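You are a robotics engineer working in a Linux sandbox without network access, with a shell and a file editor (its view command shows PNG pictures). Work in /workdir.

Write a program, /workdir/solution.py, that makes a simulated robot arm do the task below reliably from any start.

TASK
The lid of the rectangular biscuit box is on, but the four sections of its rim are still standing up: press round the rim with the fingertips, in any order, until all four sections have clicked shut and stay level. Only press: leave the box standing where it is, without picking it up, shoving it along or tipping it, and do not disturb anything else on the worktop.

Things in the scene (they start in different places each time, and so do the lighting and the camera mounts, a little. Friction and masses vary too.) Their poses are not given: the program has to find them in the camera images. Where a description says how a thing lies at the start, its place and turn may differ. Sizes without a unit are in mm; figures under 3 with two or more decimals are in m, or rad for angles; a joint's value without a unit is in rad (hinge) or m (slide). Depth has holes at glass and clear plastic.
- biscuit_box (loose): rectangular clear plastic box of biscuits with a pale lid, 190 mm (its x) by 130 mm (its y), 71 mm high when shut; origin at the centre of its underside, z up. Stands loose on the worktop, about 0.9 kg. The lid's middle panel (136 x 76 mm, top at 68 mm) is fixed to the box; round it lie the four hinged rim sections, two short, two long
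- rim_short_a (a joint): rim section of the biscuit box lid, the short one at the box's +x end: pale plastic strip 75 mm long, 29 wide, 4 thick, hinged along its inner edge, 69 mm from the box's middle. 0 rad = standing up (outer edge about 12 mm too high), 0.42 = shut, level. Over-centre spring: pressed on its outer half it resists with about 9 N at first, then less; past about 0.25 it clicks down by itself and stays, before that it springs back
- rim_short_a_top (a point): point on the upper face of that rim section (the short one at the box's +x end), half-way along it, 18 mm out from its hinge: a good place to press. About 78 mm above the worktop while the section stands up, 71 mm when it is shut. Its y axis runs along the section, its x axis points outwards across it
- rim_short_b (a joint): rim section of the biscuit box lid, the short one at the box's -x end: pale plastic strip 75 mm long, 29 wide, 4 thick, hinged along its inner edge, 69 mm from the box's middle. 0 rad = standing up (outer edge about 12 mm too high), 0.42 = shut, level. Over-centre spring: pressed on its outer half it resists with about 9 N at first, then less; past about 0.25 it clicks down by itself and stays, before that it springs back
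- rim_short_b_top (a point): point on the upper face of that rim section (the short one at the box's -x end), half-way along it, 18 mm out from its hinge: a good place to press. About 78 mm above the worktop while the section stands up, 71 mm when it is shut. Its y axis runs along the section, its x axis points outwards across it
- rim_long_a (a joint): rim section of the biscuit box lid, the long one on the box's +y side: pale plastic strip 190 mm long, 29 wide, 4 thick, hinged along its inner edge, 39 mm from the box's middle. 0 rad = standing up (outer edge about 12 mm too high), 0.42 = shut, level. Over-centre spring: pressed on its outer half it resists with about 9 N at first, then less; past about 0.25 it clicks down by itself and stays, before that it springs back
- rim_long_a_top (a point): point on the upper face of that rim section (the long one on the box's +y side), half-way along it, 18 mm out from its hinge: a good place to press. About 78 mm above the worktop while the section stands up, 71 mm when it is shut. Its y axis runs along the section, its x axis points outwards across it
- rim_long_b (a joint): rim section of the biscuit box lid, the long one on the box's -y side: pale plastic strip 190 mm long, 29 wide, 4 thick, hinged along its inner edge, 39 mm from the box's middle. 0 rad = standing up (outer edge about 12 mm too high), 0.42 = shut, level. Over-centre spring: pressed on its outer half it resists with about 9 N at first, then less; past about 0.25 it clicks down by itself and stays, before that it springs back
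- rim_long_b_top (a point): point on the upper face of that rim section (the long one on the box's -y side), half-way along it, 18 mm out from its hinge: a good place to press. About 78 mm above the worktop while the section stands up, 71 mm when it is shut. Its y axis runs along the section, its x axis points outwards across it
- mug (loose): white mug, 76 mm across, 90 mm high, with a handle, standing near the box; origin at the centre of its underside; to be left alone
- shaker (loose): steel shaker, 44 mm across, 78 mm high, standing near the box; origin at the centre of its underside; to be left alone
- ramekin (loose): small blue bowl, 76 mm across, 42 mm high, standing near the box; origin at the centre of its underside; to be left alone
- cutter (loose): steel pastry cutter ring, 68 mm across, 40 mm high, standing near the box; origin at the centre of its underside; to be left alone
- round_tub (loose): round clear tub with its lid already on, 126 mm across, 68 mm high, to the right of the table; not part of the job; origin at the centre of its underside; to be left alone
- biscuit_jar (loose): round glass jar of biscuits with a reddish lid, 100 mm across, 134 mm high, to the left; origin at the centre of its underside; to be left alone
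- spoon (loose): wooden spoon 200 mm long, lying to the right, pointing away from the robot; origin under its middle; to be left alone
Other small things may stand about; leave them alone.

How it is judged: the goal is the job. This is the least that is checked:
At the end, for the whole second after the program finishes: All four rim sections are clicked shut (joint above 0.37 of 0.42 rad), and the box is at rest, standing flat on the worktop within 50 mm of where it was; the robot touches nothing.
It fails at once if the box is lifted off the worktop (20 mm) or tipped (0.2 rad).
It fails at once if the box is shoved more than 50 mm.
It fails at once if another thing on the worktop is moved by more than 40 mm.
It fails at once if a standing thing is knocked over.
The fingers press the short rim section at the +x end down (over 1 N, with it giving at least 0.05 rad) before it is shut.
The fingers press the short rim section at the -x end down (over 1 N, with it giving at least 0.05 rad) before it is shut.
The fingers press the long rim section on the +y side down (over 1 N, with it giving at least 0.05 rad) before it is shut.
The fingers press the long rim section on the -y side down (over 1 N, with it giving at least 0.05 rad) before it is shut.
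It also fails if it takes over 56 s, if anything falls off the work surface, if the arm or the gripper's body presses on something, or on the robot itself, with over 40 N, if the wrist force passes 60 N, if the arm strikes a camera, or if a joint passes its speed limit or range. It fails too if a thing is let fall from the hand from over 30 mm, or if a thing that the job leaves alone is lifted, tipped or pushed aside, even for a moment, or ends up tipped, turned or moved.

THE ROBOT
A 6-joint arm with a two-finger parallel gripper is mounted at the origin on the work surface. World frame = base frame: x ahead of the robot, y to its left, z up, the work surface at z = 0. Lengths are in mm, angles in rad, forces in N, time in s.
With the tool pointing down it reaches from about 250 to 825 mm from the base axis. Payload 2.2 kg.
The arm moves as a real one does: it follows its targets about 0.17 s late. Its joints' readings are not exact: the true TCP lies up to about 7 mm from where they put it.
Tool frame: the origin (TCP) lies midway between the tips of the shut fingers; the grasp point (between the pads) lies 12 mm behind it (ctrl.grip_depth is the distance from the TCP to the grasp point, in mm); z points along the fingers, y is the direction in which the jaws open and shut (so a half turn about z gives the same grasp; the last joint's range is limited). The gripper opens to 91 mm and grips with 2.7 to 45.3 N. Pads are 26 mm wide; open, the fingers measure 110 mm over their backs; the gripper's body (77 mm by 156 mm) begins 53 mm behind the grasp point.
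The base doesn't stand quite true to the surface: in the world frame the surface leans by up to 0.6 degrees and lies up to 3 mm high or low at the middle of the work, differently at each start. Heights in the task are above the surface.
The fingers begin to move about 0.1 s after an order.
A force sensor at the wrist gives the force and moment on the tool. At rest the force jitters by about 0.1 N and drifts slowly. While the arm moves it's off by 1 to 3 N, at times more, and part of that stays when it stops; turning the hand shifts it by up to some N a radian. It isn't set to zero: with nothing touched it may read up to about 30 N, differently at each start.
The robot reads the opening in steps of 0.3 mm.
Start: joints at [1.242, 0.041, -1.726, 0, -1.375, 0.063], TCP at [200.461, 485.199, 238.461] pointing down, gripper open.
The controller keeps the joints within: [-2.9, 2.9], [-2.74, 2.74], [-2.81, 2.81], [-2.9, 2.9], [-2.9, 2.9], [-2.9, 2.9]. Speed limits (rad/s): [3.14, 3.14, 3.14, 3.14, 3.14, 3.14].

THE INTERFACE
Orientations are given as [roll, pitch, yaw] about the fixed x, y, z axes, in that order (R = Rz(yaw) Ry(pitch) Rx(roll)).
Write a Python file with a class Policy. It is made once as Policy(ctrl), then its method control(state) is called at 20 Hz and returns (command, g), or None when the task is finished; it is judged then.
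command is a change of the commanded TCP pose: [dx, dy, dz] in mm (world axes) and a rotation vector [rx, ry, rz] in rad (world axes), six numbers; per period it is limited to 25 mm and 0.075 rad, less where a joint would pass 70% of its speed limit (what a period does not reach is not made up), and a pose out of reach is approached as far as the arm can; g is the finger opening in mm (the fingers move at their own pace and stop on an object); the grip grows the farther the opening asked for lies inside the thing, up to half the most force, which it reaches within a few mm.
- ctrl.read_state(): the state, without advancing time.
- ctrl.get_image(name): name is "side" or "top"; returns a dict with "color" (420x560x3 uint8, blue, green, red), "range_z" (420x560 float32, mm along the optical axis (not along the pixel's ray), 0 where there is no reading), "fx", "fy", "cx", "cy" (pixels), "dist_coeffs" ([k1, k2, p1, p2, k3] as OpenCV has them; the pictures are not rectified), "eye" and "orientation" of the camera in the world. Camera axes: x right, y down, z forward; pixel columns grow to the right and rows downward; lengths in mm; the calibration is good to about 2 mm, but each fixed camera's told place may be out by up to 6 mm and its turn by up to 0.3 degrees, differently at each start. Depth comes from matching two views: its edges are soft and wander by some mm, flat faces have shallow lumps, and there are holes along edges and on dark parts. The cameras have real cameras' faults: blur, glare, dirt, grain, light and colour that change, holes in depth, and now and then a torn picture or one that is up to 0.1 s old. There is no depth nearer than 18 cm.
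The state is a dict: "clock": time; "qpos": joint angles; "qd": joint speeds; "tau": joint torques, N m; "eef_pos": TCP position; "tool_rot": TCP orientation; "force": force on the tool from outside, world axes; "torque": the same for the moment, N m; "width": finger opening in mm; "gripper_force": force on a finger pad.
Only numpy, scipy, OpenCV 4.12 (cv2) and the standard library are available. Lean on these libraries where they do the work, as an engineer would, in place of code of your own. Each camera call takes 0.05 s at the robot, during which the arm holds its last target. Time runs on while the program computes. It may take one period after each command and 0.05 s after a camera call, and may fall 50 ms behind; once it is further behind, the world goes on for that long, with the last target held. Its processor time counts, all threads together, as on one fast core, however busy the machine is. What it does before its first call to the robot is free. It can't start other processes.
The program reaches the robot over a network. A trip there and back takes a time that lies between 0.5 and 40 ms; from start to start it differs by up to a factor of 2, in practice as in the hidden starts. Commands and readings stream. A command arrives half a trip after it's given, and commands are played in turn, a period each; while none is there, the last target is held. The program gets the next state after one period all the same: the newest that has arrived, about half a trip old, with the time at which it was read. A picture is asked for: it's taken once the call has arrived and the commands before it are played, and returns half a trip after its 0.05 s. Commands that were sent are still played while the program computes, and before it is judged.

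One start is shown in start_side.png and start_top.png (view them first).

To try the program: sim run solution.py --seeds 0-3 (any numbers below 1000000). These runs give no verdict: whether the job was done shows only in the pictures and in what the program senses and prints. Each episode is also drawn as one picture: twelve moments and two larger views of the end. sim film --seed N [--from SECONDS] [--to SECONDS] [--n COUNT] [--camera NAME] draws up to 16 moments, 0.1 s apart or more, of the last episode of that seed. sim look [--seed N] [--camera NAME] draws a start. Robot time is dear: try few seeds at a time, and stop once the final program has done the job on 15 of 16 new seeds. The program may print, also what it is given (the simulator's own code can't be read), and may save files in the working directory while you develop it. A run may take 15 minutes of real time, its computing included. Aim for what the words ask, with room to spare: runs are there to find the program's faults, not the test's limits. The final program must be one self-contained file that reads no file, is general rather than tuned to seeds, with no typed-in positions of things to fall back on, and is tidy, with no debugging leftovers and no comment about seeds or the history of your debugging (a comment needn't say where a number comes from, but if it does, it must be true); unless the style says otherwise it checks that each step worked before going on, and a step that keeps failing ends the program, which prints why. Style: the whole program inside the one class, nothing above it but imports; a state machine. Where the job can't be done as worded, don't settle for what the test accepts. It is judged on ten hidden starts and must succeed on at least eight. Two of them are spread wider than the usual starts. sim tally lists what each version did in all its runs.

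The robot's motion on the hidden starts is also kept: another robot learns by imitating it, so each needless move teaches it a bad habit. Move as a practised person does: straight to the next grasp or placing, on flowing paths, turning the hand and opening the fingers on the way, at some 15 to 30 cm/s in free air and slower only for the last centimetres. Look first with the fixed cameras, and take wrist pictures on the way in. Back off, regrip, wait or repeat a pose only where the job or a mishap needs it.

View /workdir/start_side.png

View /workdir/start_top.png

```bash
cd /workdir; ls -la; sim --help; sim run --help; sim look --help; nproc
```

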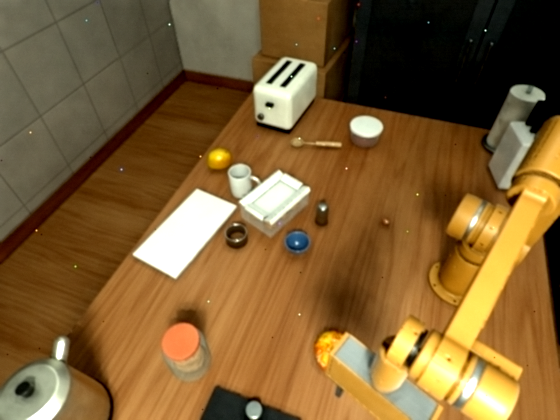

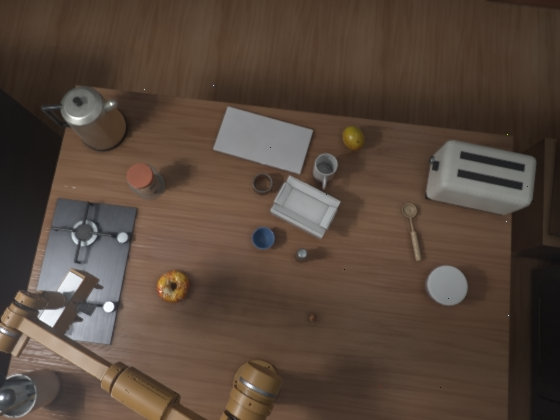

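```text
total 532
drwxr-xr-x  3 agent agent   4096 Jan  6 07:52 .
drwxr-xr-x 23 root  root    4096 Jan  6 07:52 ..
drwxr-xr-x  2 agent agent   4096 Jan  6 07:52 pics
-rw-r--r--  1 agent agent 291802 Jan  1  1970 start_side.png
-rw-r--r--  1 agent agent 233907 Jan  1  1970 start_top.png
usage: sim [-h] {run,look,film,tally} ...

positional arguments:
  {run,look,film,tally}

options:
  -h, --help            show this help message and exit
usage: sim run [-h] [--seeds SEEDS] [--film] program

positional arguments:
  program

options:
  -h, --help     show this help message and exit
  --seeds SEEDS
  --film
usage: sim look [-h] [--seed SEED] [--camera CAMERA]

options:
  -h, --help       show this help message and exit
  --seed SEED
  --camera CAMERA
4
```

```bash
cd /workdir; mkdir -p dev data; cat > dev/cap.py <<'E'
import numpy as np, pickle, time, os
class Policy:
    def __init__(s, ctrl):
        s.c=ctrl
    def control(s, st):
        d={'st':st,'top':[],'side':[]}
        for i in range(4):
            for n in ('top','side'):
                d[n].append(s.c.get_image(n))
        k=len(os.listdir('/workdir/data'))
        pickle.dump(d,open('/workdir/data/cap_%d.pkl'%time.time_ns(),'wb'))
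        print(st, [a for a in dir(s.c) if a[0]!='_'])
        for n in ('top','side'):
            print({k:v for k,v in d[n][0].items() if k not in('color','range_z')})
        return None
E
sim run dev/cap.py --seeds 0-3; ls data pics; python3 -c "import cv2,scipy,matplotlib"
```

```text
seed 0: ran (1.75 s)
  peaks (forces smoothed over 0.04 s; joint_speed as a share of its limit): {'wrist_N': 0.02, 'joint_speed': 0.0}
  printed:
    {'clock': 0.0, 'qpos': array([ 1.24160015e+00,  4.16310813e-02, -1.72705402e+00,  1.31455298e-04,
           -1.37459271e+00,  6.25969590e-02]), 'qd': array([ 6.38832324e-04, -9.27866674e-05, -5.00542508e-04, -4.47722121e-04,
           -6.04253819e-04, -1.99774188e-04]), 'tau': array([ 3.46897370e-04, -1.37907310e+01,  1.72356003e+01, -4.74781817e-01,
           -2.77152638e-02,  9.13551427e-03]), 'eef_pos': array([200.2979512 , 484.84288064, 237.64046831]), 'tool_rot': array([-3.14156943e+00,  1.68992656e-03,  1.17897747e+00]), 'force': array([  3.5431411 ,   6.88149554, -11.53107069]), 'torque': array([ 0.16541913, -0.21026222, -0.07405213]), 'gripper_force': 0.0, 'width': 91.392} ['MotionError', 'get_image', 'grip_depth', 'read_state']
    {'fx': 445.46250000000003, 'fy': 445.46250000000003, 'cx': 277.575, 'cy': 215.7125, 'dist_coeffs': array([-0.0003,  0.    ,  0.    ,  0.    ,  0.    ]), 'eye': array([ 254.83552779,  -35.88649069, 1471.85128602]), 'orientation': array([-2.94228793,  0.00773561, -1.59346149])}
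    {'fx': 381.5233333333333, 'fy': 381.5233333333333, 'cx': 279.5, 'cy': 209.5, 'dist_coeffs': array([-0.05,  0.06,  0.  ,  0.  ,  0.  ]), 'eye': array([269.51922791, 704.30306153, 945.25585684]), 'orientation': array([-2.41052609, -0.01202226, -2.77866361])}
seed 1: ran (1.76 s)
  peaks (forces smoothed over 0.04 s; joint_speed as a share of its limit): {'wrist_N': 0.02, 'joint_speed': 0.0}
  printed:
    {'clock': 0.0, 'qpos': array([ 1.24160958e+00,  4.16211822e-02, -1.72705889e+00,  1.32966512e-04,
           -1.37459776e+00,  6.26006418e-02]), 'qd': array([-0.00024262,  0.00026436, -0.00108743,  0.00017514,  0.00058952,
            0.00092728]), 'tau': array([-9.51639962e-02, -1.95748460e+01,  1.72964510e+01, -4.81986634e-01,
            1.51319267e-02,  2.11992337e-02]), 'eef_pos': array([200.29186144, 484.841718  , 237.6431196 ]), 'tool_rot': array([-3.14156796e+00,  1.69003665e-03,  1.17898293e+00]), 'force': array([ 1.04454394, -6.50929612, -2.97206556]), 'torque': array([-0.0664682 ,  0.02928166, -0.07905387]), 'gripper_force': 0.0, 'width': 91.392} ['MotionError', 'get_image', 'grip_depth', 'read_state']
    {'fx': 445.46250000000003, 'fy': 445.46250000000003, 'cx': 277.575, 'cy': 215.7125, 'dist_coeffs': array([-0.0003,  0.    ,  0.    ,  0.    ,  0.    ]), 'eye': array([ 249.4288401 ,  -16.30407888, 1492.49607852]), 'orientation': array([-2.94410224,  0.00848553, -1.60793637])}
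    {'fx': 381.5233333333333, 'fy': 381.5233333333333, 'cx': 279.5, 'cy': 209.5, 'dist_coeffs': array([-0.05,  0.06,  0.  ,  0.  ,  0.  ]), 'eye': array([276.822255  , 724.40458399, 954.49559695]), 'orientation': array([-2.41368161,  0.0060283 , -2.81422791])}
seed 2: ran (1.73 s)
  peaks (forces smoothed over 0.04 s; joint_speed as a share of its limit): {'wrist_N': 0.02, 'joint_speed': 0.0}
  printed:
    {'clock': 0.0, 'qpos': array([ 1.24160146e+00,  4.16338847e-02, -1.72705460e+00,  1.30507237e-04,
           -1.37459279e+00,  6.26019646e-02]), 'qd': array([-0.00039906, -0.00055978,  0.00073545, -0.00038027, -0.00047669,
           -0.00102903]), 'tau': array([  0.02187903, -13.87490477,  12.73755547,  -0.47266869,
            -0.02585451,  -0.01639133]), 'eef_pos': array([200.29748989, 484.84278858, 237.63874697]), 'tool_rot': array([-3.14157059e+00,  1.69332035e-03,  1.17897396e+00]), 'force': array([-0.26427156, -2.5224063 , -9.88207158]), 'torque': array([ 0.09050889,  0.13308016, -0.03555857]), 'gripper_force': 0.0, 'width': 91.392} ['MotionError', 'get_image', 'grip_depth', 'read_state']
    {'fx': 445.46250000000003, 'fy': 445.46250000000003, 'cx': 277.575, 'cy': 215.7125, 'dist_coeffs': array([-0.0003,  0.    ,  0.    ,  0.    ,  0.    ]), 'eye': array([ 245.87358355,  -10.53950787, 1494.56904379]), 'orientation': array([-2.93633238,  0.00474671, -1.65722323])}
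    {'fx': 381.5233333333333, 'fy': 381.5233333333333, 'cx': 279.5, 'cy': 209.5, 'dist_coeffs': array([-0.05,  0.06,  0.  ,  0.  ,  0.  ]), 'eye': array([263.48153561, 721.03763776, 978.76559483]), 'orientation': array([-2.41348688,  0.00282544, -2.77829329])}
seed 3: ran (1.75 s)
  peaks (forces smoothed over 0.04 s; joint_speed as a share of its limit): {'wrist_N': 0.02, 'joint_speed': 0.0}
  printed:
    {'clock': 0.0, 'qpos': array([ 1.24159033e+00,  4.16328895e-02, -1.72705657e+00,  1.25853354e-04,
           -1.37459023e+00,  6.25999270e-02]), 'qd': array([-0.00049112,  0.00078288,  0.00078741,  0.00024824, -0.00041283,
           -0.00037826]), 'tau': array([ 1.26824213e-01, -1.38859183e+01,  1.72254148e+01, -4.31765664e-01,
           -1.29265899e-02, -3.14645696e-03]), 'eef_pos': array([200.30419235, 484.84014424, 237.63846962]), 'tool_rot': array([-3.14157504e+00,  1.69144932e-03,  1.17896578e+00]), 'force': array([ 3.23258817, -0.04032142,  0.24851403]), 'torque': array([-0.00327952, -0.04175299, -0.01899234]), 'gripper_force': 0.0, 'width': 91.392} ['MotionError', 'get_image', 'grip_depth', 'read_state']
    {'fx': 445.46250000000003, 'fy': 445.46250000000003, 'cx': 277.575, 'cy': 215.7125, 'dist_coeffs': array([-0.0003,  0.    ,  0.    ,  0.    ,  0.    ]), 'eye': array([ 246.70396514,  -21.26566789, 1491.385381  ]), 'orientation': array([-2.95347618,  0.00614215, -1.54767966])}
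    {'fx': 381.5233333333333, 'fy': 381.5233333333333, 'cx': 279.5, 'cy': 209.5, 'dist_coeffs': array([-0.05,  0.06,  0.  ,  0.  ,  0.  ]), 'eye': array([239.59453555, 730.70831899, 936.16903738]), 'orientation': array([-2.37446130e+00,  2.47491955e-03, -2.79066494e+00])}
4 run
data:
cap_1799222000559489661.pkl
cap_1799222000864250979.pkl
cap_1799222000881535051.pkl
cap_1799222000934329769.pkl

pics:
Traceback (most recent call last):
  File "<string>", line 1, in <module>
    import cv2,scipy,matplotlib
ModuleNotFoundError: No module named 'matplotlib'
```

```bash
cd /workdir; cat > dev/v.py <<'E'
import numpy as np, pickle, glob, cv2
from scipy.spatial.transform import Rotation as R
def cloud(im,z=None):
    z=im['range_z'] if z is None else z
    K=np.array([[im['fx'],0,im['cx']],[0,im['fy'],im['cy']],[0,0,1]])
    v,u=np.mgrid[:420,:560]
    n=cv2.undistortPoints(np.stack([u,v],-1).reshape(-1,1,2).astype(np.float32),K,im['dist_coeffs']).reshape(420,560,2)
    P=np.dstack([n*z[...,None],z])@R.from_euler('xyz',im['orientation']).as_matrix().T+im['eye']
    P[z==0]=np.nan
    return P
def proj(im,p):
    K=np.array([[im['fx'],0,im['cx']],[0,im['fy'],im['cy']],[0,0,1]])
    q=(np.array(p,float).reshape(-1,3)-im['eye'])@R.from_euler('xyz',im['orientation']).as_matrix()
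    return cv2.projectPoints(q,np.zeros(3),np.zeros(3),K,im['dist_coeffs'])[0].reshape(-1,2)
if __name__=='__main__':
  rows=[]
  for f in sorted(glob.glob('data/cap*')):
    d=pickle.load(open(f,'rb'));row=[]
    for n in('top','side'):
        im=d[n][0];P=cloud(im)
        u,v=proj(im,[560,-100,60])[0].astype(int)
        s=np.s_[v-80:v+80,u-80:u+80]
        h=cv2.applyColorMap(np.clip((np.nan_to_num(P[...,2])+10)*2.3,0,255).astype('u1'),cv2.COLORMAP_TURBO);h[np.isnan(P[...,2])]=0
        row+=[cv2.resize(x[s],None,fx=2.5,fy=2.5,interpolation=0) for x in (im['color'],h)]
    rows.append(np.hstack(row))
  cv2.imwrite('dev/o.png',np.vstack(rows))
E
python3 dev/v.py
```

View /workdir/dev/o.png

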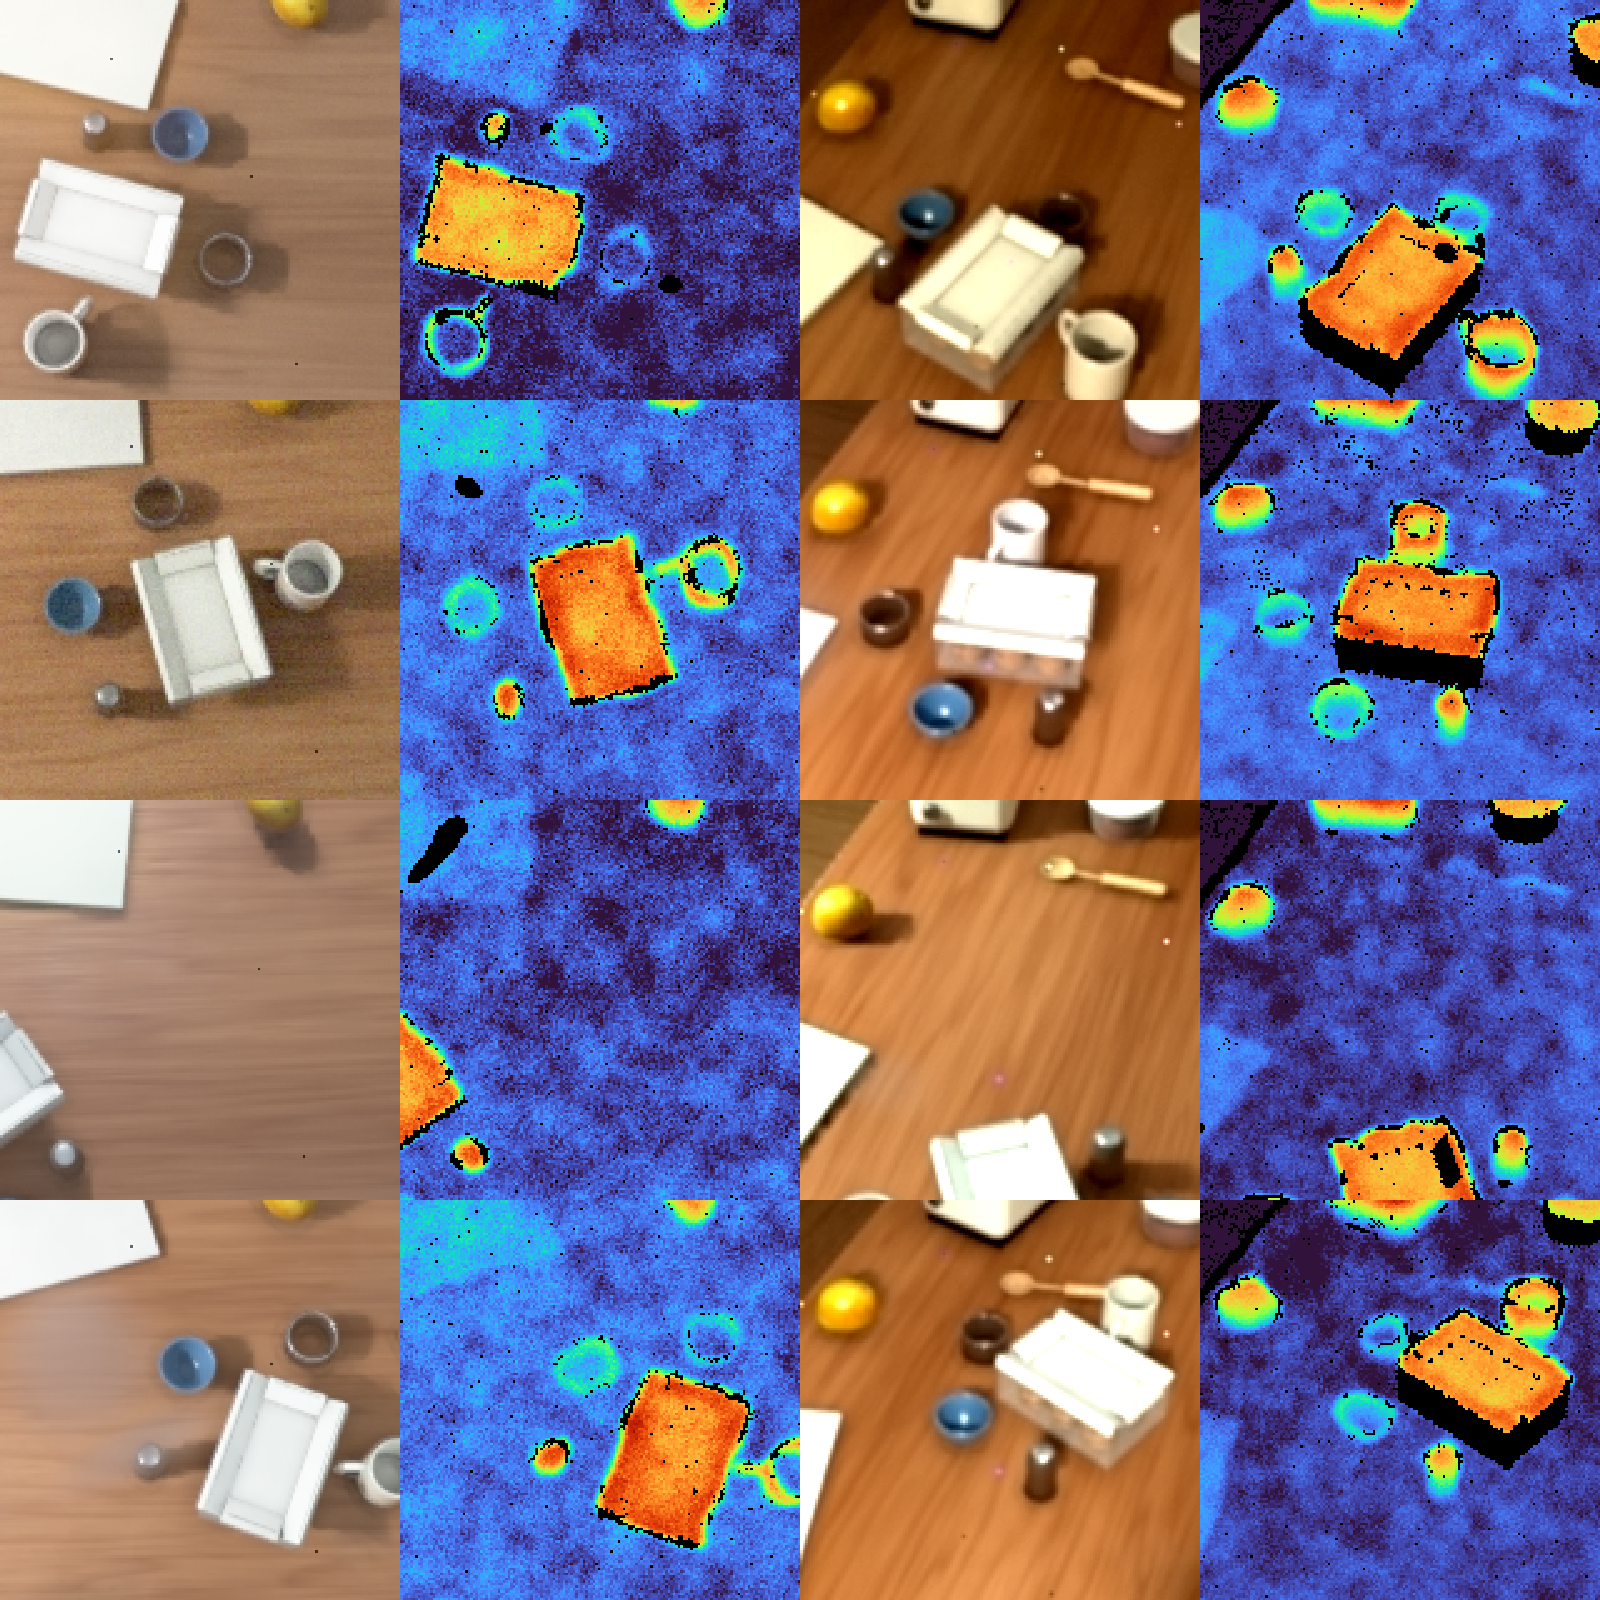

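```bash
cd /workdir; cat > dev/r.py <<'E'
import sys;sys.path.insert(0,'dev')
from v import *
from scipy.optimize import least_squares
rows=[]
for f in sorted(glob.glob('data/cap*')):
    d=pickle.load(open(f,'rb'));row=[];c=None
    for n in('top','side'):
        im=d[n][0];Z=np.array([i['range_z'] for i in d[n]]);Z[Z==0]=np.nan
        print('temporal sd',np.nanmedian(np.nanstd(Z,0)))
        P=cloud(im,np.nan_to_num(np.nanmedian(Z,0)))
        q=P[(abs(P[...,0]-500)<250)&(abs(P[...,1])<350)&(abs(P[...,2])<25)][::5]
        A=np.c_[q[:,0]-500,q[:,1],np.ones(len(q))]
        w=least_squares(lambda w:A@w-q[:,2],[0,0,0],loss='cauchy',f_scale=3).x
        print(n,np.degrees(w[:2]),w[2])
        H=P[...,2]-(P[...,0]-500)*w[0]-P[...,1]*w[1]-w[2]
        if c is None:
            m=((H>60)&(H<95)&(abs(P[...,0]-500)<250)&(abs(P[...,1])<350)).astype('u1')
            m=cv2.morphologyEx(cv2.morphologyEx(m,cv2.MORPH_CLOSE,np.ones((3,3))),cv2.MORPH_OPEN,np.ones((15,15)))
            c=np.nanmean(P[m>0],0);print(c)
        y,x=np.mgrid[-150:150:.75,-150:150:.75]
        uv=proj(im,np.dstack([c[0]+x,c[1]+y,x*0+w[2]+82])).reshape(400,400,2).astype('f4')
        col=np.median([i['color'] for i in d[n]],0).astype('u1')
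        h=cv2.applyColorMap(np.clip((np.nan_to_num(H)-40)*5,0,255).astype('u1'),cv2.COLORMAP_TURBO);h[np.isnan(H)]=0
        row+=[cv2.remap(a,uv,None,1) for a in(col,h)]
    rows.append(np.hstack(row))
cv2.imwrite('dev/o.png',np.vstack(rows))
E
python3 -W ignore dev/r.py
```

View /workdir/dev/o.png

```text
temporal sd 3.687711
top [ 0.61644908 -0.07655124] -5.261250420877133
[521.2214848   32.24609238  66.25721733]
temporal sd 3.00776
side [ 0.63968082 -0.16766992] 0.20245641199562
temporal sd 3.728997
top [0.29585311 0.41249454] 3.7216456449845934
[534.81624309 -94.60784143  74.74442714]
temporal sd 2.9325125
side [0.31489277 0.5657454 ] 3.1704801368826527
temporal sd 3.8014529
top [-0.50148219  0.35544599] 0.5509863414822198
[445.04372862 199.12545205  72.46194595]
temporal sd 3.0027146
side [-6.94800467e-01 -6.76772054e-04] -1.8268067904582141
temporal sd 3.6433532
top [0.07831937 0.23160484] 5.847632648429394
[ 482.44029048 -187.80756992   75.31442328]
temporal sd 2.887246
side [-0.14191751  0.41193075] -2.4108791243718883
```

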